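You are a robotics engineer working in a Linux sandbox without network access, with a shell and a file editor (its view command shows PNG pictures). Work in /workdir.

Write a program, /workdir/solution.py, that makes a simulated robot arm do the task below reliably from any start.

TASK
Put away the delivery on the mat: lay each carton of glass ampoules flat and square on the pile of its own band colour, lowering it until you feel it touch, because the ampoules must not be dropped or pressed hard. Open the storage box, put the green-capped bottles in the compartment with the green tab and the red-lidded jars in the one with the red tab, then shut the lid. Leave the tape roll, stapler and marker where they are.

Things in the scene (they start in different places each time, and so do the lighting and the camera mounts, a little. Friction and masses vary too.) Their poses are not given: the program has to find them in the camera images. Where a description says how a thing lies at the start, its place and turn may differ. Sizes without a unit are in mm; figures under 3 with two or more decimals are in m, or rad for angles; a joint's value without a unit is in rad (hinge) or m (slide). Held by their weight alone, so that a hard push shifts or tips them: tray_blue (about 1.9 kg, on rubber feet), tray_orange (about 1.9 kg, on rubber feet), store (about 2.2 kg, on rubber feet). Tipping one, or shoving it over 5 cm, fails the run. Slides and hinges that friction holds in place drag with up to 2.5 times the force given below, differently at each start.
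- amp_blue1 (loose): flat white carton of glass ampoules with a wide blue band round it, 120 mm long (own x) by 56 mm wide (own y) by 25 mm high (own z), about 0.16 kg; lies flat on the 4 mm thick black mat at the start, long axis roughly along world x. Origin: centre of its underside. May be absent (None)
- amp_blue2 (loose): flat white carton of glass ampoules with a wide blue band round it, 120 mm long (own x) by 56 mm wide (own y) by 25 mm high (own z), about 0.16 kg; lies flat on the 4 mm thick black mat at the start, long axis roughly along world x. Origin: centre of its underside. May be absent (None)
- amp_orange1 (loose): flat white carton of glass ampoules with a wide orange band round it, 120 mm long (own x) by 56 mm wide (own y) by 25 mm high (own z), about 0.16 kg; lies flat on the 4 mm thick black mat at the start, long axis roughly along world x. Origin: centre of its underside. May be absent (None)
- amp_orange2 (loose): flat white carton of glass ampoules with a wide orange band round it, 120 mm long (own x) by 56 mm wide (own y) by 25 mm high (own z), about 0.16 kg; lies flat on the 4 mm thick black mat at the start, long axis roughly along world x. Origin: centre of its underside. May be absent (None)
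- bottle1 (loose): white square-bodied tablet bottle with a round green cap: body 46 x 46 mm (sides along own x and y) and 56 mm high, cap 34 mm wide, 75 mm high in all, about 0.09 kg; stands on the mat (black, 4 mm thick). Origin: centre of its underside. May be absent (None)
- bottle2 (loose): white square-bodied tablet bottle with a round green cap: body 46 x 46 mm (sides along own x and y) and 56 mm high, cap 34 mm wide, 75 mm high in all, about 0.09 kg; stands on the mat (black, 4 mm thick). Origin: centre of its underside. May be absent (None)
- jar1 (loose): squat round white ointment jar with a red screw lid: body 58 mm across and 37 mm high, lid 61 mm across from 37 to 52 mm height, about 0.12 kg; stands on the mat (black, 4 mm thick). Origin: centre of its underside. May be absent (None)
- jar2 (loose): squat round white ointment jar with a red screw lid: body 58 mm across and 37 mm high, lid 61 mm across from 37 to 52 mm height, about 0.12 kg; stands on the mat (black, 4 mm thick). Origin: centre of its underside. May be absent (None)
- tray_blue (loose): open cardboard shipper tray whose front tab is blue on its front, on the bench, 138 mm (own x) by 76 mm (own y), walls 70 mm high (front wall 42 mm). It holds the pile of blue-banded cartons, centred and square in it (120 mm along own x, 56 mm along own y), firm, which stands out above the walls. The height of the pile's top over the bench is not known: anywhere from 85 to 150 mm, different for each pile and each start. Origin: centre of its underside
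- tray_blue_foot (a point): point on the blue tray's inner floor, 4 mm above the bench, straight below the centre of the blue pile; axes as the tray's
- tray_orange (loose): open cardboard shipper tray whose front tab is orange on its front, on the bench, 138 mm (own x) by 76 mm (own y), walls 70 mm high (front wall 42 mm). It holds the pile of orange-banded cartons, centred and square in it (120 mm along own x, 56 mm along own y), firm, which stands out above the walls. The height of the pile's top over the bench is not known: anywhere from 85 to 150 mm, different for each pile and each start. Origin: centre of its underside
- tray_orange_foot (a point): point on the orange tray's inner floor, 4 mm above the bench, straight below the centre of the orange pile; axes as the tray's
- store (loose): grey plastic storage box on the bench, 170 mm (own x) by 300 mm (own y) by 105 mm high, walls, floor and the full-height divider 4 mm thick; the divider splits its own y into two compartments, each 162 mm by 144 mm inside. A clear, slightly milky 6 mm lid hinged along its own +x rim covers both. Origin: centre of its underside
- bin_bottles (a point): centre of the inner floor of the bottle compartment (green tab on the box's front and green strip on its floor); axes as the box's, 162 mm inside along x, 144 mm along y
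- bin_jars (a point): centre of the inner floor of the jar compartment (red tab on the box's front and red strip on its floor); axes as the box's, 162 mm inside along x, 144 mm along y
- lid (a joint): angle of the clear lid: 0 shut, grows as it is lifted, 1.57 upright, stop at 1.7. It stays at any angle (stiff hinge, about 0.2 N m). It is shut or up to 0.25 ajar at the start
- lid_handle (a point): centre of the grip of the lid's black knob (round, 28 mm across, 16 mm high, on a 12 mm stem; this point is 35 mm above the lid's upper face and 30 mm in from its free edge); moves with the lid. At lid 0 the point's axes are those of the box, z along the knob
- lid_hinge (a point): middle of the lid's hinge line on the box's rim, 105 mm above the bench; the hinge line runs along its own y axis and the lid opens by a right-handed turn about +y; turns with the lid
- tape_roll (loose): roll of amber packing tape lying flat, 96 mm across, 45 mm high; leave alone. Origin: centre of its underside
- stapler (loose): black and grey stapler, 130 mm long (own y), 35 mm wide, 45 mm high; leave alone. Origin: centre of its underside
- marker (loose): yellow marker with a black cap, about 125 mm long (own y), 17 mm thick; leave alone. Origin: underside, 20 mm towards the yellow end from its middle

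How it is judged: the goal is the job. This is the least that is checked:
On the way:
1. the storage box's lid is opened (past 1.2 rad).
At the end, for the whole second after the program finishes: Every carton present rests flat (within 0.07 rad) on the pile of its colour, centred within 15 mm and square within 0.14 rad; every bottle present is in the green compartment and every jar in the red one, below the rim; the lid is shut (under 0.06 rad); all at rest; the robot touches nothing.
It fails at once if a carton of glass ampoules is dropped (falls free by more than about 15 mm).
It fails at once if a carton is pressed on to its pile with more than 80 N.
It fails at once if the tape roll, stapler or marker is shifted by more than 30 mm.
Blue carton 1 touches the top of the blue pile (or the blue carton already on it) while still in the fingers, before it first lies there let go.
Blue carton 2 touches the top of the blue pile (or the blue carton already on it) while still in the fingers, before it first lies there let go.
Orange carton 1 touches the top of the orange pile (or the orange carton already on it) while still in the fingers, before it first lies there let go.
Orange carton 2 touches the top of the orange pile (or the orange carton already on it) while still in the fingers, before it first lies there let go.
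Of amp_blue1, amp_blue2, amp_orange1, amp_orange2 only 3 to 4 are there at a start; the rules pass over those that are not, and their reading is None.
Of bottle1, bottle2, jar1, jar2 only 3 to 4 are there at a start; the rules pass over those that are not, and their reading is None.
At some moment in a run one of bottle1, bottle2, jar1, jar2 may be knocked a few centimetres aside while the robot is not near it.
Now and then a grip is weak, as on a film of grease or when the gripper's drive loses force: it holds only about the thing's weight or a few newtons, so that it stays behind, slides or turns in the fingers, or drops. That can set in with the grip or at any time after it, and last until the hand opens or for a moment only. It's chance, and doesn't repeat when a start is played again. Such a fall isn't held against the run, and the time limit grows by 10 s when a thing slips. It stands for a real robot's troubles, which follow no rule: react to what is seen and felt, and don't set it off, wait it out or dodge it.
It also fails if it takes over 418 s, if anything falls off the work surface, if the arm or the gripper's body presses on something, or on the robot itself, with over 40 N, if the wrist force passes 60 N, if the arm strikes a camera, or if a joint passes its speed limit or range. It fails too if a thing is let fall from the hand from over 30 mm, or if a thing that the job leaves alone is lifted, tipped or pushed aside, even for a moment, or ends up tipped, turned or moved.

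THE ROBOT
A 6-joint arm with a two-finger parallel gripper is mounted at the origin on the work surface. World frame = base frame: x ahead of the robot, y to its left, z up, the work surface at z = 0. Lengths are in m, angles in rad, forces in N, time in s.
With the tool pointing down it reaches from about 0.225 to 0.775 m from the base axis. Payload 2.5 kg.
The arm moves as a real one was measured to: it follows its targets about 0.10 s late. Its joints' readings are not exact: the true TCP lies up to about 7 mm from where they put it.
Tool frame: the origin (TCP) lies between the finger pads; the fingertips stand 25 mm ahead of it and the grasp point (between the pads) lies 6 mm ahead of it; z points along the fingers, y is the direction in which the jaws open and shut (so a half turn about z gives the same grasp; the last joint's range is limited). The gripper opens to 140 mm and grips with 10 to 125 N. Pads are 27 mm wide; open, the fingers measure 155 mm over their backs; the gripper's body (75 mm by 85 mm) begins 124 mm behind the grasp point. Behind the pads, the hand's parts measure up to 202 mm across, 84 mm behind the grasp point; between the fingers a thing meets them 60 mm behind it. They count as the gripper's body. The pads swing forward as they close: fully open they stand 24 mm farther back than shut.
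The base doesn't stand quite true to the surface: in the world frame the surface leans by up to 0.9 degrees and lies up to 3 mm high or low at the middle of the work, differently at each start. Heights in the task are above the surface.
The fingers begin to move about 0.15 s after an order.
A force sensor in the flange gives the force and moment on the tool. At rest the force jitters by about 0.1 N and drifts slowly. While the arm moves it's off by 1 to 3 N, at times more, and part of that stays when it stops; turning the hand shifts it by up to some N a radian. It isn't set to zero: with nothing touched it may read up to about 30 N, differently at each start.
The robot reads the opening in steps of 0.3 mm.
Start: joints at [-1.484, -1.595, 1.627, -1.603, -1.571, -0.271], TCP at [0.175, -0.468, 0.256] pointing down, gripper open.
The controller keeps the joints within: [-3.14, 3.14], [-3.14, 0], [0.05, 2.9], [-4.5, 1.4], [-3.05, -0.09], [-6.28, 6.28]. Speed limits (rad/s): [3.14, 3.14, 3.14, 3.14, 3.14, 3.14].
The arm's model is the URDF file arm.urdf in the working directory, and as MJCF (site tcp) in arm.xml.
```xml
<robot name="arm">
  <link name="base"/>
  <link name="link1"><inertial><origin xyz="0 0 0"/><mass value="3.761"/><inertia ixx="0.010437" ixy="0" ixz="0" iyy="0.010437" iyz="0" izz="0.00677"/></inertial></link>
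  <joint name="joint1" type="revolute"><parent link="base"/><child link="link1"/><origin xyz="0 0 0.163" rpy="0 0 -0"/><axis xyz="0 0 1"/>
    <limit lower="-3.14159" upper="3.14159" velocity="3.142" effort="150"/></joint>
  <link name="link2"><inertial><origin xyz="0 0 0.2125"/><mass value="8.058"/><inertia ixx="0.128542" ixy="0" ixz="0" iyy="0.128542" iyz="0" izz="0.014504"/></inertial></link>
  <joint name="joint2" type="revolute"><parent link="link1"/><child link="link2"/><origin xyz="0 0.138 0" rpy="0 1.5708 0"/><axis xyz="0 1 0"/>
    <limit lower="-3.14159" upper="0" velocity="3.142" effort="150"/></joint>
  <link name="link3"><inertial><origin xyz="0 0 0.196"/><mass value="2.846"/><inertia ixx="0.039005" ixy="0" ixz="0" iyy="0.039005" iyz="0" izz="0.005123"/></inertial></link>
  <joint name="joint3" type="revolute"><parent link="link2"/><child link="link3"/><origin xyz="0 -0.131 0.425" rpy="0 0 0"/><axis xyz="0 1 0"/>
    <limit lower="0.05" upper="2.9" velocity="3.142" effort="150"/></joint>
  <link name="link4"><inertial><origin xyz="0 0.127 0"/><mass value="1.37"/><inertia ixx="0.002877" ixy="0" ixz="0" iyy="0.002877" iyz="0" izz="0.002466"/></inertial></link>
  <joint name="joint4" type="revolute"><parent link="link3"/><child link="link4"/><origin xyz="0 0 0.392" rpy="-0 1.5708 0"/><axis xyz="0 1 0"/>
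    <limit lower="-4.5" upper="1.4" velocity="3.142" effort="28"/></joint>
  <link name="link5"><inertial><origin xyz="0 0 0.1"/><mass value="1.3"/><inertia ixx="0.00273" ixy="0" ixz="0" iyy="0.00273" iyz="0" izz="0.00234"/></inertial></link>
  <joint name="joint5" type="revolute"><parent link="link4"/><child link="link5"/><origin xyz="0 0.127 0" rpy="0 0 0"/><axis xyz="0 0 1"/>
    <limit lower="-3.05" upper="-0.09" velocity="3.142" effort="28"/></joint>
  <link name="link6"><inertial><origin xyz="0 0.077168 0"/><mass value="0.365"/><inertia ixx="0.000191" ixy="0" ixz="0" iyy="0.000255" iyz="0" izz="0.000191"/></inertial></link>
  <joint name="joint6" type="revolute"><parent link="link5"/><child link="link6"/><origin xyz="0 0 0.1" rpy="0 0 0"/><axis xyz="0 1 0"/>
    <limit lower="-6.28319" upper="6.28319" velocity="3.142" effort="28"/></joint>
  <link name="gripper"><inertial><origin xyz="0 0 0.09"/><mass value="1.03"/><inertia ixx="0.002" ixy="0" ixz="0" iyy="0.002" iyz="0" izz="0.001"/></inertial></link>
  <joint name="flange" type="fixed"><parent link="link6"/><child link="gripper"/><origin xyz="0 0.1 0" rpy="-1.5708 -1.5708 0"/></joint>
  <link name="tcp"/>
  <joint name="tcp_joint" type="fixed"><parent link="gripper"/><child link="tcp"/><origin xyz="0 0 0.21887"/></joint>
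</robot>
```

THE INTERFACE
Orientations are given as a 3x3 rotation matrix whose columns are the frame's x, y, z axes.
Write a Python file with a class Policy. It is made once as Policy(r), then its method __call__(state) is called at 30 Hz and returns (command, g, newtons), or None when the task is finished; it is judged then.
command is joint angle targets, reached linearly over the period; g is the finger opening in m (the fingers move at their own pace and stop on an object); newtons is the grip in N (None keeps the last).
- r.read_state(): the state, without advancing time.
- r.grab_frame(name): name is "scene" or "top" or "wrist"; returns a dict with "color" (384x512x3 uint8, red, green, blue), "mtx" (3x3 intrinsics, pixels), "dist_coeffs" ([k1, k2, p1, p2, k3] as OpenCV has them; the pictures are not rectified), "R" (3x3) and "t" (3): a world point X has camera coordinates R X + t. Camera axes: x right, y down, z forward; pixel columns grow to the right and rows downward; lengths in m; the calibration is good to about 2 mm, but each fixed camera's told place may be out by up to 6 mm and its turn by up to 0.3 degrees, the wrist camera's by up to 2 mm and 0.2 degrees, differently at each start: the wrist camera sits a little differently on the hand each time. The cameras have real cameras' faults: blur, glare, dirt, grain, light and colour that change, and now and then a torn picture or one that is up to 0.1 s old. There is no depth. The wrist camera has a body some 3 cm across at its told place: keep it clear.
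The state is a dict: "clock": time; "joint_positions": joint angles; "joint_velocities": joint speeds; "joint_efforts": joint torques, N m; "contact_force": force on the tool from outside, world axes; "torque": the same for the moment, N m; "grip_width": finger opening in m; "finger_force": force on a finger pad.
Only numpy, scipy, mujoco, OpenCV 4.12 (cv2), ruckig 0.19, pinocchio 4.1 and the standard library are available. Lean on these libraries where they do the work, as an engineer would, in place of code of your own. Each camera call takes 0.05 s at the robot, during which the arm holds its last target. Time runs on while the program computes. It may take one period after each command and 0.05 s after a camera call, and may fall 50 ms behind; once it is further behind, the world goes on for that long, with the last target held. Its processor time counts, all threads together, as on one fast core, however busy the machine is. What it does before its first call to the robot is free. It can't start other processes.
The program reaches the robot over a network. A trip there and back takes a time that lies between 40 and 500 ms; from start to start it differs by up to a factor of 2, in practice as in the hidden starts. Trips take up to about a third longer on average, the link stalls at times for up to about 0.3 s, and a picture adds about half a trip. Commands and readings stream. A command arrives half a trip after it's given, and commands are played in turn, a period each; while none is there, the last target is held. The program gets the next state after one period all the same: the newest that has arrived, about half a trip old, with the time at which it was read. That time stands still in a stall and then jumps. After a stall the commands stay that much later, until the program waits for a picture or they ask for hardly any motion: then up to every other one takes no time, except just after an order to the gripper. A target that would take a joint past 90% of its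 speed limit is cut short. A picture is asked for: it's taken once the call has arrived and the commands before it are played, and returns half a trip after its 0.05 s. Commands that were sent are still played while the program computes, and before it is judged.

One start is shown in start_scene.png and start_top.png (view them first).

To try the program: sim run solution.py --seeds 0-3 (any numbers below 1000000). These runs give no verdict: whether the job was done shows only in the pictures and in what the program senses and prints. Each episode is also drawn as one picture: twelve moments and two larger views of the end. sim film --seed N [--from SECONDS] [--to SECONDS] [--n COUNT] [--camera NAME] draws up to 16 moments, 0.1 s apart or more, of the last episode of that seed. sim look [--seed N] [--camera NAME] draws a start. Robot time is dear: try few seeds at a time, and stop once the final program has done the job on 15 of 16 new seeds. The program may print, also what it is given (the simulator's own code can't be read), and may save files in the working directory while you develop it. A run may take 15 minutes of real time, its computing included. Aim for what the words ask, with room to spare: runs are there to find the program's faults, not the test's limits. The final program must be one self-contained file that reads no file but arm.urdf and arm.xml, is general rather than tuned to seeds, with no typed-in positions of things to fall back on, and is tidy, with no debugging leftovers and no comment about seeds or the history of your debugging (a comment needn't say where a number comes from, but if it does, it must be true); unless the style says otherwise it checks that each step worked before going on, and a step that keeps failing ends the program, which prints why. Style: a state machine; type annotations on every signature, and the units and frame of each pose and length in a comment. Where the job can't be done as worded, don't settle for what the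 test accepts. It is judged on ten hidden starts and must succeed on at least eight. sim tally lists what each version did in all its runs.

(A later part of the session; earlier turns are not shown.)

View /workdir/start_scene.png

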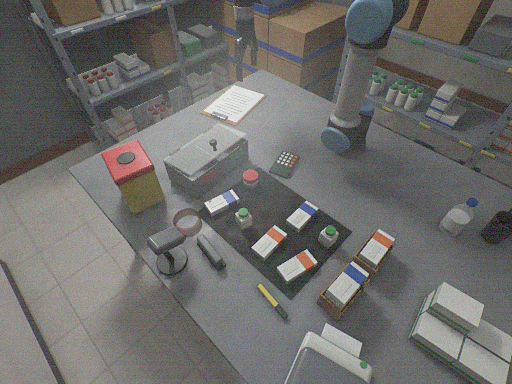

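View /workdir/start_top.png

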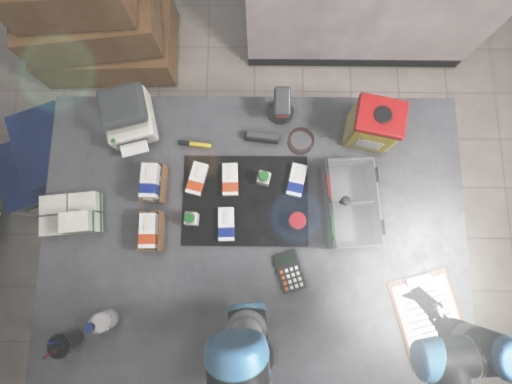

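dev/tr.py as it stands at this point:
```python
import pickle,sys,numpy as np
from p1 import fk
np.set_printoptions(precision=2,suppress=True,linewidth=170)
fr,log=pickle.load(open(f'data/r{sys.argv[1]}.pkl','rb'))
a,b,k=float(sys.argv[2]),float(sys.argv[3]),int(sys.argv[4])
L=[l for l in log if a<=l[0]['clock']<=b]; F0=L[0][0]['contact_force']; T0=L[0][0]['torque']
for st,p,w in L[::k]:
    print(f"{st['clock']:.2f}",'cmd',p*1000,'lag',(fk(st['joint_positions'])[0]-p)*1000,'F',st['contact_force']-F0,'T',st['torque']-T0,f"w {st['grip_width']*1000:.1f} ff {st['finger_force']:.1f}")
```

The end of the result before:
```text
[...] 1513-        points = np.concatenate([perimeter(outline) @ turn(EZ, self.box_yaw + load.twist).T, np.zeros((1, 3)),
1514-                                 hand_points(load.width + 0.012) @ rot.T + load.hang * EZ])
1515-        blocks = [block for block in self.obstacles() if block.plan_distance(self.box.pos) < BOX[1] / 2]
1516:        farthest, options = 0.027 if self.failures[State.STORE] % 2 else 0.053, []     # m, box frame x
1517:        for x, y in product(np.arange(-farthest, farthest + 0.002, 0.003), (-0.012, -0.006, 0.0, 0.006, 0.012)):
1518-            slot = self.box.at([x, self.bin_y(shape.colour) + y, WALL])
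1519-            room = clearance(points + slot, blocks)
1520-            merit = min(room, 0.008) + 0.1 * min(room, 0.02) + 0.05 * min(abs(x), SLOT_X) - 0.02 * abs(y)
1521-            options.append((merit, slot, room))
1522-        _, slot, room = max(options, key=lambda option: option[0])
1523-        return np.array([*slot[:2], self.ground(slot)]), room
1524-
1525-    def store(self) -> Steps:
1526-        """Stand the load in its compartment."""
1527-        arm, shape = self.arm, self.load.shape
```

```bash
cd /workdir; mv data/* old/; cat > dev/inj2.py <<'EOF'

_S=Policy
class Policy(_S):
    def plan_grasp(s,t):
        g=super().plan_grasp(t)
        if t.shape.colour is Tone.GREEN and not s.stored(Tone.GREEN) and not s.in_box(t.pos):
            g=replace(g,pos=g.pos-0.021*pointing_down(g.yaw)[:,0])
        return g
    def measure_piles(s):
        yield
        return State.DONE
EOF
cat solution.py dev/hook.py dev/inj2.py > inj.py; sim run inj.py --seeds 200,203 | tail -50; grep -h -E "box RED|slot|feel|==" data/*.txt | cut -c1-150
```

```text
seed 200: ran (216.13 s, 6.97 s of it while the program computed)
  peaks (forces smoothed over 0.04 s; joint_speed as a share of its limit): {'wrist_N': 27.61, 'joint_speed': 0.59}
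  printed:
    id 4358202
      13.9 s  on the mat: 2 orange carton, 1 blue carton, 2 bottle, 2 jar
      39.8 s  lid open at 1.60 rad
      64.8 s  jar stored
      82.7 s  STORE failed: the load met something on its way down
     103.8 s  bottle stored
     134.5 s  bottle stored
     163.2 s  bottle stored
     190.8 s  jar stored
     213.9 s  lid shut
seed 203: ran (223.32 s, 6.81 s of it while the program computed)
  peaks (forces smoothed over 0.04 s; joint_speed as a share of its limit): {'wrist_N': 27.63, 'joint_speed': 0.63}
  printed:
    id 2172317
      12.9 s  on the mat: 2 orange carton, 2 blue carton, 2 bottle, 2 jar
      37.1 s  lid open at 1.59 rad
      56.3 s  STORE failed: the load met something on its way down
      74.3 s  bottle stored
      86.0 s  the jar slipped out of the fingers
     115.2 s  jar stored
     141.8 s  jar stored
     171.6 s  bottle stored
     199.5 s  bottle stored
     221.4 s  lid shut
seed 200 drawn, picture: /workdir/pics/film_60_200.png
seed 203 drawn, picture: /workdir/pics/film_60_203.png
2 run
  12.9 == on the mat: 2 orange carton, 2 blue carton, 2 bottle, 2 jar
  20.6      box RED[] [ 0.5171 -0.3813  0.0029] -1.497 s0.49
  37.1 == lid open at 1.59 rad
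  39.3      box RED[] [ 0.5177 -0.3819  0.0029] -1.502 s0.62
  50.1      slot [-0.041  -0.074   0.0033] 0.0122 cpu0.06
  56.3 == STORE failed: the load met something on its way down
  56.3      slot [-0.027  -0.074   0.0034] 0.0122 cpu0.03
  70.2      feel True above expected -14.4 peak 12.5 end [-1.5039 -0.7626  6.1634]
  72.8      box RED[] [ 0.5173 -0.3808  0.0029] -1.505 s0.63
  74.3 == bottle stored
  84.2      slot [-0.041   0.074   0.0042] 0.0091 cpu0.07
  86.0 == the jar slipped out of the fingers
 100.5      slot [-0.038   0.074   0.0043] 0.0113 cpu0.07
 112.7      feel True above expected 1.4 peak 12.3 end [-2.6427  2.8462 12.2943]
 115.2 == jar stored
 115.6      slot [0.04   0.074  0.0047] 0.0068 cpu0.08
 125.5      slot [0.037  0.074  0.0047] 0.0084 cpu0.07
 138.8      feel True above expected 0.8 peak 11.0 end [0.7081 0.893  3.6941]
 141.8 == jar stored
 142.2      slot [-0.053  -0.074   0.0033] -0.0074 cpu0.08
 158.2      slot [ 0.031  -0.074   0.0037] 0.0121 cpu0.08
 168.4      feel True above expected 0.3 peak 14.7 end [-3.2544  3.5749 14.7453]
 171.6 == bottle stored
 171.9      slot [-0.041  -0.074   0.0033] 0.0120 cpu0.08
 182.2      slot [-0.044  -0.074   0.0033] 0.0122 cpu0.08
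 195.4      feel True above expected 0.1 peak 12.5 end [ 0.3581 -1.5415  1.8304]
 199.5 == bottle stored
 216.9      feel True above expected -4.4 peak 16.0 end [ 1.2099  7.1849 16.0291]
 221.4 == lid shut
  13.9 == on the mat: 2 orange carton, 1 blue carton, 2 bottle, 2 jar
  22.8      box RED[] [ 0.5092 -0.421   0.0019] -1.541 s0.53
  39.8 == lid open at 1.60 rad
  42.3      box RED[] [ 0.5098 -0.4208  0.0019] -1.540 s0.64
  52.8      slot [-0.041   0.074   0.0049] 0.0084 cpu0.06
  62.2      feel True above expected 12.5 peak 17.0 end [-3.395   1.9297 17.03  ]
  64.8 == jar stored
  75.6      slot [-0.044  -0.074   0.0029] 0.0122 cpu0.08
  82.7 == STORE failed: the load met something on its way down
  82.7      slot [-0.027  -0.074   0.0029] 0.0122 cpu0.04
  99.3      feel True above expected -22.1 peak 17.5 end [-2.9586  2.4729 17.1592]
 102.1      box RED[] [ 0.5093 -0.419   0.002 ] -1.550 s0.56
 103.8 == bottle stored
 104.4      slot [ 0.052  -0.074   0.0031] -0.0045 cpu0.08
 120.6      slot [ 0.031  -0.074   0.0031] 0.0121 cpu0.07
 131.2      feel True above expected 0.3 peak 14.3 end [-1.7628  2.1389 14.3384]
 134.5 == bottle stored
 135.0      slot [-0.041  -0.074   0.0029] 0.0120 cpu0.07
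 145.5      slot [-0.041  -0.074   0.0029] 0.0121 cpu0.07
 158.8      feel True above expected -0.6 peak 12.4 end [-1.3718  1.9166  9.4127]
 163.2 == bottle stored
 163.8      slot [0.04   0.074  0.0051] 0.0068 cpu0.09
 174.1      slot [0.037  0.074  0.0051] 0.0091 cpu0.08
 187.6      feel True above expected -0.0 peak 10.2 end [ 0.2883 -0.1818  2.2897]
 190.8 == jar stored
 209.2      feel True above expected -3.4 peak 17.2 end [-0.6585  7.9243 17.0468]
 213.9 == lid shut
```

```bash
cd /workdir; python dev/tr.py 4358202 51 64 0.3; sim film --seed 200 --from 51.5 --to 63.5 --n 16 --camera wrist; grep -h "feel" old/*.txt | awk '{print $6}' | sort -n | tr '\n' ' '
```

```text
picture: /workdir/pics/part_7_200.png
-12.1 -12.1 -9.6 -6.9 -4.9 -3.7 -3.7 -3.6 -3.2 -3.1 -3.0 -2.8 -2.8 -2.7 -2.6 -2.6 -2.5 -2.5 -2.5 -2.3 -2.3 -2.2 -2.0 -2.0 -1.9 -1.8 -1.8 -1.8 -1.7 -1.6 -1.6 -1.6 -1.6 -1.6 -1.5 -1.5 -1.5 -1.5 -1.4 -1.3 -1.3 -1.2 -1.2 -1.2 -1.1 -1.0 -1.0 -1.0 -0.9 -0.9 -0.9 -0.8 -0.7 -0.6 -0.5 -0.4 -0.4 -0.3 -0.3 -0.2 -0.2 -0.1 -0.1 -0.1 -0.0 -0.0 0.0 0.1 0.1 0.1 0.2 0.2 0.2 0.3 0.4 0.5 0.6 0.7 0.8 0.8 0.9 0.9 1.0 1.1 1.6 2.2 2.3 2.3 2.4 2.4 2.5 2.9 3.0 3.5 3.7 4.7 5.8 6.6 8.6 9.1 12.5 15.3 16.7 34.5 51.4 
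Traceback (most recent call last):
  File "/workdir/dev/tr.py", line 5, in <module>
    a,b,k=float(sys.argv[2]),float(sys.argv[3]),int(sys.argv[4])
                                                ~~~^^^^^^^^^^^^^
ValueError: invalid literal for int() with base 10: '0.3'
```

```bash
cd /workdir; python dev/tr.py 4358202 51 64 6
```

View /workdir/pics/part_7_200.png

```text
51.02 cmd [ 439.3  -121.04   62.34] lag [-0.   -0.01  2.47] F [0. 0. 0.] T [0. 0. 0.] w 84.9 ff 0.0
51.23 cmd [ 439.3  -121.04   61.34] lag [-0.    0.    2.47] F [ 0.77  0.07 -0.73] T [0.01 0.   0.02] w 84.9 ff 0.0
51.42 cmd [ 439.3  -121.04   60.34] lag [-0.    0.    2.47] F [-0.19 -0.04 -0.24] T [ 0.01 -0.    0.  ] w 84.9 ff 0.0
51.61 cmd [ 439.3  -121.04   59.67] lag [-0.01  0.    2.23] F [0.09 0.09 0.  ] T [ 0. -0. -0.] w 84.9 ff 0.0
51.80 cmd [ 439.3  -121.04   59.67] lag [-0.   -0.    1.27] F [ 0.12 -0.32  0.49] T [-0.02 -0.01  0.  ] w 84.9 ff 0.0
52.02 cmd [ 439.3  -121.04   59.67] lag [-0.01  0.01  0.17] F [ 0.87 -0.21  0.87] T [-0.02 -0.02  0.01] w 84.9 ff 0.0
52.22 cmd [ 439.3  -121.04   59.67] lag [-0.01 -0.01 -0.01] F [0.73 0.03 0.61] T [-0.02 -0.01  0.02] w 84.9 ff 0.0
52.40 cmd [ 439.3  -121.04   59.67] lag [-0.   -0.   -0.01] F [0.87 0.1  0.22] T [-0.02 -0.02  0.03] w 84.9 ff 0.0
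52.62 cmd [ 439.3  -121.04   59.67] lag [-0.03  0.06  0.09] F [-1.52  1.51  4.29] T [0.47 0.64 0.  ] w 60.3 ff 12.2
52.80 cmd [ 439.3  -121.04   59.67] lag [ 0.04 -0.    0.07] F [0.29 0.11 0.31] T [-0.03 -0.05  0.02] w 60.3 ff 9.6
53.02 cmd [ 439.3  -121.04   65.86] lag [ 0.02 -0.01 -6.19] F [ 0.34 -0.1   0.49] T [-0.04 -0.07  0.01] w 60.8 ff 4.5
53.19 cmd [ 439.3  -121.04   92.29] lag [  0.02  -0.01 -32.6 ] F [0.33 0.   0.35] T [-0.06 -0.09  0.02] w 60.8 ff 4.5
53.41 cmd [ 439.3  -121.04  121.58] lag [ -0.17   0.07 -56.05] F [ 0.27  0.33 -1.49] T [-0.16 -0.18 -0.  ] w 60.8 ff 4.3
53.63 cmd [ 439.3  -121.04  150.35] lag [ -0.05   0.04 -56.28] F [ 0.67  0.59 -2.32] T [ 0.   -0.01  0.03] w 59.4 ff 18.0
53.81 cmd [ 439.3  -121.04  163.73] lag [ -0.     0.   -44.02] F [-1.22 -0.87 -2.32] T [ 0.01 -0.01 -0.01] w 59.4 ff 18.0
53.99 cmd [ 440.62 -122.3   163.96] lag [ -1.28   1.24 -17.78] F [ 0.27  0.21 -2.42] T [ 0.02 -0.01  0.01] w 59.4 ff 18.0
54.23 cmd [ 458.05 -138.88  163.96] lag [-18.67  17.79  -0.62] F [ 0.02 -0.22 -1.35] T [ 0.01 -0.01  0.01] w 59.4 ff 18.0
54.42 cmd [ 495.37 -174.37  163.96] lag [-54.17  51.56  -0.12] F [-0.85  0.77 -2.1 ] T [0.11 0.1  0.02] w 59.4 ff 18.0
54.62 cmd [ 536.03 -213.05  163.96] lag [-76.57  72.99   0.13] F [-1.49  0.47 -3.67] T [0.17 0.07 0.05] w 59.4 ff 18.0
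54.83 cmd [ 568.33 -243.78  163.96] lag [-70.26  66.95   0.16] F [-0.11 -0.05 -1.32] T [ 0.11 -0.17  0.14] w 59.4 ff 18.0
55.03 cmd [ 578.43 -253.38  163.96] lag [-43.14  41.12   0.05] F [ 1.1   0.18 -2.07] T [ 0.19 -0.29  0.22] w 59.4 ff 18.0
55.21 cmd [ 578.59 -253.54  165.93] lag [-14.34  13.54  -2.16] F [ 0.93  0.35 -1.56] T [ 0.16 -0.45  0.24] w 59.4 ff 18.0
55.43 cmd [ 578.59 -253.54  183.05] lag [ -0.67   0.5  -19.41] F [ 0.24 -0.08 -1.36] T [ 0.28 -0.37  0.24] w 59.4 ff 18.0
55.62 cmd [ 578.59 -253.54  192.3 ] lag [ -0.22   0.14 -25.44] F [ 0.64  0.88 -3.15] T [ 0.35 -0.31  0.23] w 59.4 ff 18.0
55.82 cmd [ 578.7  -257.13  192.33] lag [-0.18  3.64 -9.95] F [ 0.14  0.97 -2.24] T [ 0.34 -0.31  0.24] w 59.4 ff 18.0
56.02 cmd [ 579.63 -286.82  192.33] lag [-1.   33.25 -0.37] F [ 0.39  0.71 -1.65] T [ 0.35 -0.3   0.24] w 59.4 ff 18.0
56.23 cmd [ 581.17 -336.43  192.33] lag [-2.49 79.41 -0.1 ] F [-0.15  1.64 -2.27] T [ 0.53 -0.31  0.23] w 59.4 ff 18.0
56.42 cmd [ 582.26 -371.28  192.33] lag [-2.56 86.57  0.01] F [ 1.    1.65 -0.86] T [ 0.49 -0.33  0.24] w 59.4 ff 18.0
56.58 cmd [ 582.45 -377.48  192.33] lag [-1.56 54.57 -0.04] F [ 0.37  0.38 -2.61] T [ 0.31 -0.31  0.24] w 59.4 ff 18.0
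56.83 cmd [ 582.45 -377.48  192.33] lag [-0.39  8.23 -0.34] F [ 0.04 -0.49 -1.49] T [ 0.13 -0.32  0.25] w 59.4 ff 18.0
57.02 cmd [ 582.45 -377.48  192.33] lag [-0.13  0.16 -0.32] F [ 0.66  0.57 -1.55] T [ 0.31 -0.32  0.25] w 59.4 ff 18.0
57.19 cmd [ 582.45 -377.48  192.3 ] lag [-0.06  0.04 -0.18] F [ 0.83  0.68 -2.08] T [ 0.34 -0.32  0.23] w 59.4 ff 18.0
57.42 cmd [ 582.45 -377.48  184.16] lag [-0.05  0.04  7.99] F [ 0.81  0.34 -1.78] T [ 0.33 -0.31  0.24] w 59.4 ff 18.0
57.62 cmd [ 582.45 -377.48  168.5 ] lag [-0.04  0.06 23.49] F [ 0.27  0.59 -1.62] T [ 0.35 -0.31  0.23] w 59.4 ff 18.0
57.83 cmd [ 582.45 -377.48  152.83] lag [ 0.02 -0.02 31.32] F [ 0.13 -0.08 -1.84] T [ 0.34 -0.31  0.22] w 59.4 ff 18.0
58.02 cmd [ 582.45 -377.48  137.16] lag [-0.05  0.05 32.09] F [ 0.3   0.47 -1.78] T [ 0.34 -0.32  0.23] w 59.4 ff 18.0
58.20 cmd [ 582.45 -377.48  121.49] lag [-0.04  0.06 34.05] F [ 0.72  0.47 -0.84] T [ 0.33 -0.34  0.23] w 59.4 ff 18.0
58.42 cmd [ 582.45 -377.48  105.82] lag [-0.06  0.06 32.09] F [ 0.23  0.33 -1.71] T [ 0.33 -0.32  0.24] w 59.4 ff 18.0
58.59 cmd [ 582.45 -377.48   90.76] lag [-0.05  0.06 34.1 ] F [ 0.69  0.3  -1.37] T [ 0.33 -0.33  0.24] w 59.4 ff 18.0
58.83 cmd [ 582.45 -377.48   87.22] lag [-0.06  0.06 18.71] F [ 0.74  0.08 -1.71] T [ 0.34 -0.31  0.23] w 59.4 ff 18.0
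59.00 cmd [ 582.45 -377.48   87.22] lag [-0.11  0.09  5.96] F [ 1.29  0.03 -1.21] T [ 0.33 -0.35  0.22] w 59.4 ff 18.0
59.20 cmd [ 582.45 -377.48   87.22] lag [-0.15  0.13 -0.17] F [ 0.56  0.56 -2.26] T [ 0.34 -0.31  0.24] w 59.4 ff 18.0
59.41 cmd [ 582.45 -377.48   87.05] lag [-0.06  0.07 -0.02] F [ 0.34  1.11 -1.74] T [ 0.34 -0.31  0.25] w 59.4 ff 18.0
59.62 cmd [ 582.45 -377.48   86.05] lag [-0.07  0.06  0.98] F [ 0.43  1.32 -1.81] T [ 0.34 -0.32  0.25] w 59.4 ff 18.0
59.83 cmd [ 582.45 -377.48   85.05] lag [-0.07  0.06  1.77] F [ 0.99  0.88 -1.52] T [ 0.34 -0.33  0.24] w 59.4 ff 18.0
60.02 cmd [ 582.45 -377.48   84.05] lag [-0.07  0.06  1.85] F [-0.07  0.55 -0.93] T [ 0.32 -0.34  0.24] w 59.4 ff 18.0
60.23 cmd [ 582.45 -377.48   83.05] lag [-0.07  0.07  1.75] F [ 0.14  0.55 -0.76] T [ 0.33 -0.33  0.24] w 59.4 ff 18.0
60.42 cmd [ 582.45 -377.48   82.05] lag [-0.06  0.06  1.86] F [ 0.45 -0.03 -1.42] T [ 0.33 -0.32  0.22] w 59.4 ff 18.0
60.61 cmd [ 582.45 -377.48   81.05] lag [-0.07  0.07  1.87] F [ 0.22  0.41 -1.58] T [ 0.34 -0.32  0.23] w 59.4 ff 18.0
60.79 cmd [ 582.45 -377.48   80.05] lag [-0.07  0.07  1.96] F [ 0.76  0.53 -1.33] T [ 0.33 -0.33  0.23] w 59.4 ff 18.0
60.99 cmd [ 582.45 -377.48   79.05] lag [-0.07  0.07  1.96] F [ 0.95  0.25 -1.5 ] T [ 0.34 -0.33  0.22] w 59.4 ff 18.0
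61.23 cmd [ 582.45 -377.48   78.05] lag [-0.08  0.07  1.76] F [ 0.9   0.06 -1.38] T [ 0.33 -0.32  0.22] w 59.4 ff 18.0
61.42 cmd [ 582.45 -377.48   77.05] lag [-0.07  0.06  1.84] F [-0.06  0.23 -1.64] T [ 0.34 -0.32  0.23] w 59.4 ff 18.0
61.62 cmd [ 582.45 -377.48   76.05] lag [-0.07  0.07  1.83] F [-0.17  0.1  -1.67] T [ 0.34 -0.32  0.21] w 59.4 ff 18.0
61.83 cmd [ 582.45 -377.48   75.05] lag [-0.04  0.04  1.89] F [0.04 0.96 0.71] T [ 0.45 -0.3   0.22] w 59.4 ff 18.1
62.02 cmd [ 582.45 -377.48   76.71] lag [ 0.13 -0.04 -0.2 ] F [-0.9   1.83  7.48] T [0.9  0.26 0.18] w 59.4 ff 18.6
62.21 cmd [ 582.45 -377.48   76.71] lag [ 0.31 -0.26 -0.37] F [-2.63  3.09 14.96] T [1.26 0.84 0.2 ] w 59.4 ff 19.1
62.42 cmd [ 582.45 -377.48   76.71] lag [ 0.04 -0.04  0.03] F [ 0.07  0.46 -0.36] T [ 0.25 -0.39  0.24] w 59.4 ff 18.1
62.58 cmd [ 582.45 -377.48   76.71] lag [ 0.04 -0.01  0.02] F [-0.2   0.55 -0.25] T [ 0.26 -0.41  0.23] w 59.4 ff 18.1
62.83 cmd [ 582.45 -377.48   76.94] lag [ 0.    0.01 -0.23] F [-0.42  0.43  0.14] T [ 0.34 -0.31  0.22] w 71.3 ff 0.0
62.89 cmd [ 582.45 -377.48   91.12] lag [  0.     0.01 -14.41] F [-0.57  0.45 -0.02] T [ 0.33 -0.31  0.22] w 71.3 ff 0.0
63.23 cmd [ 582.45 -377.48  126.63] lag [ -0.     0.   -49.91] F [-0.61  0.34 -0.2 ] T [ 0.35 -0.32  0.22] w 71.3 ff 0.0
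63.43 cmd [ 582.45 -377.48  150.07] lag [ -0.19   0.16 -66.76] F [-0.37  0.08 -0.79] T [ 0.34 -0.31  0.22] w 71.3 ff 0.0
63.61 cmd [ 582.45 -377.49  151.97] lag [ -0.04   0.05 -42.95] F [-0.6   0.04 -2.12] T [ 0.35 -0.28  0.22] w 71.3 ff 0.0
63.83 cmd [ 582.61 -382.69  160.63] lag [  0.04   5.05 -16.83] F [0.68 0.78 0.26] T [ 0.35 -0.29  0.24] w 71.3 ff 0.0
```

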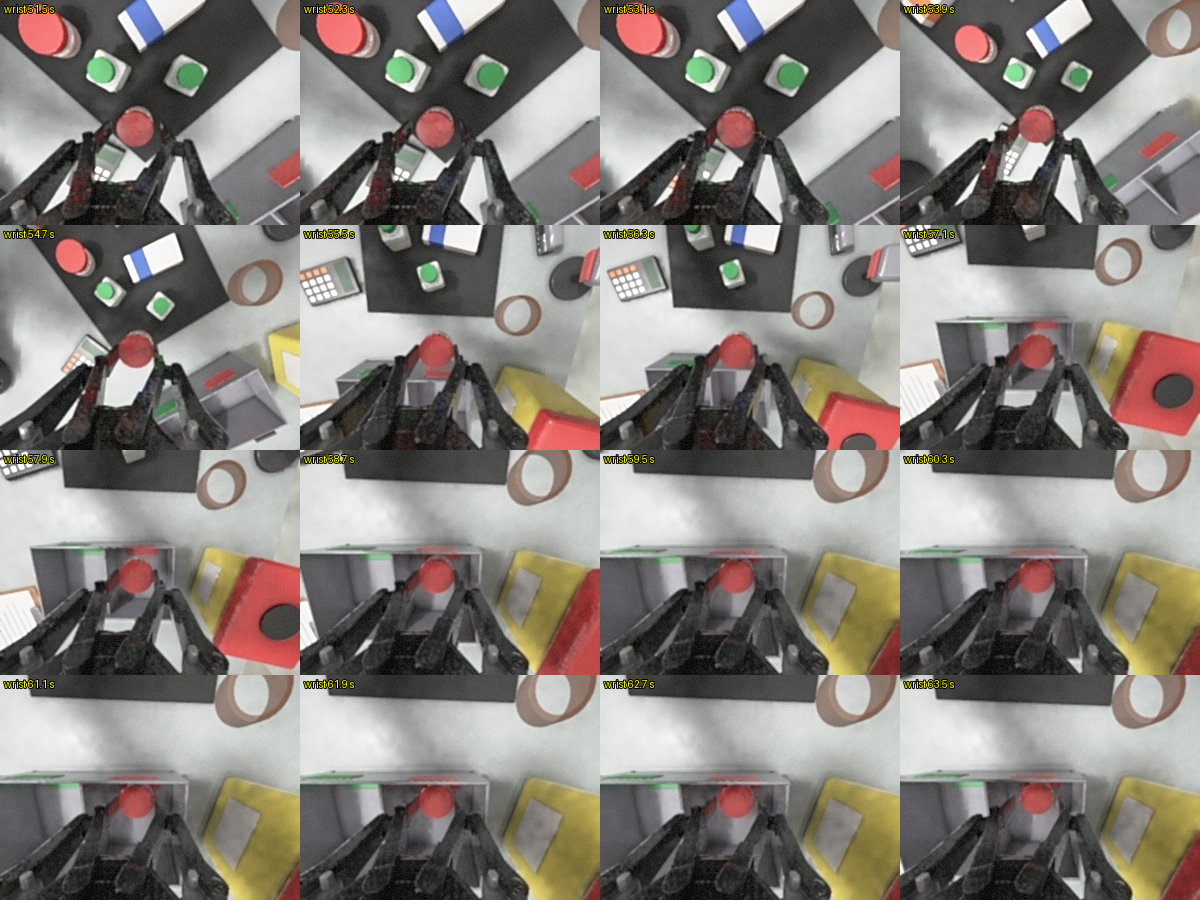

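```bash
cd /workdir; cat > dev/a10.py <<'EOF'
import pickle,glob,numpy as np
for t in sorted(glob.glob('data/*.pkl'))+['old/r4358202.pkl','old/r1801102.pkl','old/r549517.pkl','old/r906126.pkl','old/r1129792.pkl']:
    fr,log=pickle.load(open(t,'rb'))
    ff=np.array([l[0]['finger_force'] for l in log]); op=np.array([l[2] for l in log]); w=np.array([l[0]['grip_width'] for l in log])
    print(t)
    for i in np.where((op[1:]==0)&(op[:-1]>0))[0]:
        j=i+np.argmax(ff[i:i+90]>2)
        print(f"  {log[i][0]['clock']:6.1f} w{w[j+8]*1000:4.0f} ",' '.join(f'{x:4.1f}' for x in ff[j:j+60:3]))
EOF
python dev/a10.py
```

```text
data/r2172317.pkl
    28.0 w  27   3.6 13.9 13.9 13.9 13.9 13.9 13.7 13.7 13.7 13.7 13.7 13.8 13.8 13.9 13.9 13.9 14.0 14.0 14.1 14.1
    49.4 w  46  12.0 12.2 12.2 12.2 12.2 12.2 11.9 11.9 11.9 11.9 11.9 11.9 11.9 11.9 11.9 11.9 11.9 11.9 11.9 11.9
    83.5 w  60   2.6 12.7 12.7 12.7 12.7 12.7 12.5 12.5 12.5 12.5 12.5 12.2  1.1  0.0  0.0  0.0  0.0  0.0  0.0  0.0
    99.8 w  60  12.2 12.3 12.2 12.2 12.2 12.2 12.2 12.2 12.8 12.8 12.8 12.8 12.8 12.8 12.8 12.8 12.8 12.8 12.8 12.8
   124.8 w  60  12.6 12.4 12.4 12.4 12.4 12.3 12.3 12.3 12.3 12.3 12.3 12.3 12.3 12.3 12.3 12.3 12.3 12.3 12.3 12.3
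   157.5 w  46  12.0 12.2 12.2 12.2 12.2 12.2 11.9 11.9 11.9 11.9 11.9 11.9 11.9 11.9 11.9 11.9 11.9 11.9 11.9 11.9
   181.5 w  46  12.0 12.3 12.3 12.3 12.3 12.3 12.1 12.1 12.1 12.1 12.1 12.1 12.1 12.1 12.1 12.1 12.1 12.1 12.1 12.0
   206.8 w  27  12.8 12.8 12.8 12.8 12.8 12.8 12.8 12.9 12.9 13.0 13.1 13.2 13.3 13.4 13.5 13.7 13.8 14.0 14.1 14.3
data/r4358202.pkl
    30.5 w  27  13.5 13.4 13.4 13.4 13.4 13.4 13.4 13.1 13.2 13.2 13.2 13.2 13.2 13.2 13.2 13.2 13.2 13.2 13.2 13.2
    52.0 w  61  12.3 12.2 12.2  4.6  4.5  4.5  4.5  4.5  4.4 18.0 18.0 18.0 18.0 18.0 18.0 18.0 18.0 18.0 18.0 18.0
    74.8 w  46  12.7 12.3 12.2 12.3 12.3 12.3 12.2 11.9 11.9 11.9 11.9 11.9 11.9 11.9 11.9 11.9 11.9 11.9 11.9 11.9
   119.9 w  46   8.3 12.0 12.0 12.0 12.0 12.0 12.0 11.9 11.9 11.9 11.9 11.9 11.9 11.9 11.9 11.9 11.9 11.9 11.9 11.9
   144.7 w  46  11.2 12.0 12.0 12.0 12.0 12.0 11.9 11.8 11.9 11.9 11.9 11.9 11.9 11.9 11.9 11.9 11.9 11.9 11.9 11.9
   173.2 w  60  11.4 11.5 11.5 11.5 11.5 11.5 11.5 12.2 12.3 12.3 12.3 12.3 12.3 12.3 12.3 12.3 12.3 12.3 12.3 12.3
   199.1 w  27   3.1 13.3 13.3 13.3 13.3 13.3 13.3 13.2 13.3 13.3 13.3 13.3 13.4 13.5 13.5 13.6 13.7 13.8 13.9 14.1
old/r4358202.pkl
    30.5 w  27  13.5 13.4 13.4 13.4 13.4 13.4 13.4 13.2 13.2 13.2 13.2 13.2 13.2 13.2 13.2 13.3 13.3 13.3 13.3 13.3
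    52.0 w  60  12.3 12.3 12.3 12.3 12.3 12.3 12.3 12.3 12.3 12.3 12.3 12.3 12.3 12.3 12.3 12.3 12.3 12.3 12.3 12.3
old/r1801102.pkl
    27.8 w  27   2.6 13.8 13.8 13.8 13.8 13.8 13.8 13.5 13.5 13.5 13.5 13.4 13.4 13.4 13.3 13.3 13.3 13.3 13.3 13.3
    48.4 w  46   2.9 12.4 12.6  3.2  3.0  2.9  2.9  2.9  2.5  2.0  0.2  3.6  0.0  0.0  0.0  0.0  0.0  0.0  0.0  0.0
    66.0 w  70   0.0  0.0  0.0  0.0  0.0  0.0  0.0  0.0  0.0  0.0  0.0  0.0  0.0  0.0  0.0  0.0  0.0  0.0  0.0  0.0
    80.5 w  46  12.9 13.0 12.9 12.9 12.9 12.9 12.8 12.7 12.7 12.7 12.7 12.7 12.7 12.7 12.7 12.7 12.7 12.7 12.7 12.7
   110.1 w  60   3.1 13.2 13.2 13.2 13.2 13.2 12.9 12.9 12.9 12.9 12.9 12.9 12.9 12.9 12.9 12.9 12.9 12.9 12.9 12.9
   136.6 w  46   4.3 13.4 13.4 13.4 13.4 13.2 13.2 13.2 13.2 13.2 13.2 13.2 13.2 13.2 13.2 13.2 13.2 13.2 13.2 13.2
   164.1 w  60   3.1 13.6 13.6 13.6 13.6 13.6 13.3 13.3 13.3 13.3 13.3 13.3 13.3 13.3 13.3 13.3 13.3 13.3 13.3 13.3
   190.4 w  27  12.8 12.8 12.8 12.8 12.8 12.8 12.8 12.8 12.8 12.7 12.8 12.8 12.8 12.8 12.9 12.9 13.0 13.0 13.1 13.1
   221.6 w  55  12.6 12.6 12.6 12.6 12.6 12.6 12.3 12.3 12.3 12.3 12.3 12.3 12.3 12.3 12.3 12.3 12.3 12.3 12.3 12.3
   247.8 w  55  12.3 12.7 12.7 12.7 12.7 12.6 12.3 12.3 12.3 12.3 12.3 12.3 12.3 12.3 12.3 12.3 12.3 12.3 12.3 12.3
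   273.4 w  55  12.2 12.7 12.7 12.7 12.7 12.7 12.6 12.3 12.3 12.3 12.3 12.3 12.3 12.3 12.3 12.3 12.3 12.3 12.3 12.3
old/r549517.pkl
    30.7 w  27  13.9 13.8 13.8 13.8 13.8 13.8 13.8 13.5 13.5 13.5 13.6 13.6 13.6 13.7 13.7 13.7 13.8 13.8 13.8 13.9
    52.1 w  33   3.1 14.4 14.4 14.4 14.4 14.4 14.4 14.2 14.0 14.0 14.0 14.0 14.0 14.0 14.0 14.0 14.0 14.0 14.0 14.0
    78.0 w  46  11.8 11.8 11.8 11.8 11.8 11.8 11.8 11.9 11.9 11.9 11.9 11.9 11.9 11.9 11.9 11.9 11.9 11.9 11.9 11.9
   104.7 w  61   3.6 12.5 12.3  3.0  2.8  2.8  2.8  2.8  2.4 18.7 18.7 18.7 18.7 18.7 18.7 18.7 18.7 18.7 18.7 18.7
   127.7 w  60  12.8 12.8 12.8 12.8 12.8 12.8 12.8 12.7 12.5 12.5 12.5 12.5 12.5 12.5 12.5 12.5 12.5 12.5 12.5 12.5
   153.9 w  27  14.2 13.1 13.1 13.1 13.1 13.1 13.1 13.0 13.1 13.0 13.0 13.0 13.1 13.1 13.2 13.2 13.3 13.4 13.4 13.5
   187.5 w  55  12.0 12.1 12.1 12.1 12.1 12.1 12.1 12.3 12.3 12.3 12.3 12.3 12.3 12.3 12.3 12.3 12.3 12.3 12.3 12.3
   214.3 w  55   6.2 12.0 12.0 12.0 12.0 12.0 11.9 12.3 12.3 12.3 12.3 12.3 12.3 12.3 12.3 12.3 12.3 12.3 12.3 12.3
   240.8 w  55   6.0 12.8 12.5 12.6 12.6 12.6 12.6 12.4 12.2 12.1  0.0  0.0  0.0  0.0  0.0  0.0  0.0  0.0  0.0  0.0
   258.3 w  55  12.8 12.7 12.7 12.7 12.7 12.7 12.7 12.4 12.5 12.4 12.4 12.4 12.4 12.5 12.5 12.5 12.5 12.5 12.5 12.5
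   284.9 w  55  12.0 12.1 12.1 12.1 12.1 12.1 12.1 12.3 12.3 12.3 12.3 12.3 12.3 12.3 12.3 12.3 12.3 12.3 12.3 12.3
old/r906126.pkl
    29.6 w  27  14.1 13.6 13.6 13.6 13.6 13.6 13.5 13.4 13.4 13.4 13.4 13.4 13.4 13.4 13.4 13.4 13.4 13.4 13.4 13.4
    51.7 w  60  12.4 12.5 12.5 12.5 12.5 12.5 12.5 12.3 12.3 12.3 12.3 12.3 12.3 12.3 12.3 12.3 12.3 12.3 12.3 12.3
    79.1 w  46  11.5 12.6 12.6 12.6 12.6 12.6 12.6 12.4 12.4 12.4 12.4 12.4 12.4 12.4 12.4 12.4 12.4 12.4 12.4 12.4
   106.7 w  46   9.3 12.5 12.5 12.5 12.5 12.5 12.5 12.3 12.2 12.2 12.2 12.2 12.2 12.2 12.2 12.2 12.2 12.2 12.2 12.2
   135.2 w  60  12.4 12.5 12.5 12.5 12.5 12.5 12.5 12.3 12.3 12.3 12.3 12.3 12.3 12.3 12.3 12.3 12.3 12.3 12.3 12.3
   162.1 w  27  13.7 13.7 13.7 13.7 13.7 13.7 13.7 13.7 13.7 13.7 13.6 13.6 13.6 13.6 13.6 13.6 13.7 13.7 13.7 13.8
   195.6 w  55  11.5 12.3 12.3 12.3 12.3 12.3 12.2 12.3 12.3 12.3 12.3 12.3 12.3 12.3 12.3 12.3 12.3 12.3 12.3 12.3
   222.8 w  55  13.1 13.1 13.1 13.1 13.1 13.1 13.1 12.9 12.8 12.8 12.9 12.9 12.9 12.9 12.9 12.9 12.9 12.9 12.9 12.9
   250.4 w  55  12.8 12.8 12.8 12.8 12.8 12.8 12.8 12.5 12.5 12.5 12.5 12.5 12.5 12.5 12.5 12.5 12.5 12.5 12.5 12.5
old/r1129792.pkl
    28.5 w  27  13.8 13.8 13.8 13.8 13.8 13.8 13.4 13.4 13.3 13.3 13.3 13.3 13.3 13.3 13.3 13.3 13.3 13.3 13.2 13.2
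    49.5 w  46  13.5 13.6 13.6 13.6 13.6 13.6 13.4 13.4 13.4 13.4 13.4 13.4 13.4 13.4 13.4 13.4 13.4 13.4 13.4 13.4
    79.9 w  46   4.6 12.5 12.5 12.5 12.5 12.5 12.5 12.3 12.3 12.3 12.3 12.3 12.3 12.3 12.3 12.3 12.3 12.3 12.3 12.3
   106.2 w  60  12.8 13.0 13.0 13.0 13.0 13.0 12.8 12.8 12.8 12.8 12.8 12.8 12.8 12.8 12.8 12.8 12.8 12.8 12.8 12.8
   133.1 w  60  12.1 12.1 12.1 12.1 12.1 12.1 12.3 12.3 12.3 12.3 12.3 12.3 12.3 12.3 12.3 12.3 12.3 12.3 12.3 12.3
   159.9 w  27  13.1 13.1 13.1 13.1 13.1 13.1 13.1 13.1 13.0 13.0 13.0 13.0 13.1 13.1 13.2 13.2 13.3 13.4 13.4 13.5
   192.2 w  55  12.4 12.3 12.3 12.3 12.3 12.3 12.2 12.2 12.2 12.2 12.2 12.2 12.2 12.2 12.2 12.2 12.2 12.2 12.2 12.2
   218.2 w  55  12.1 12.1 12.1 12.1 12.1 12.1 12.1 12.3 12.3 12.3 12.3 12.3 12.3 12.3 12.3 12.3 12.3 12.3 12.3 12.3
   244.1 w  55  12.9 13.2 13.2 13.2 13.2 13.1 12.9 12.9 12.9 12.9 12.9 12.9 12.9 12.9 12.9 12.9 12.9 12.9 12.9 12.9
```

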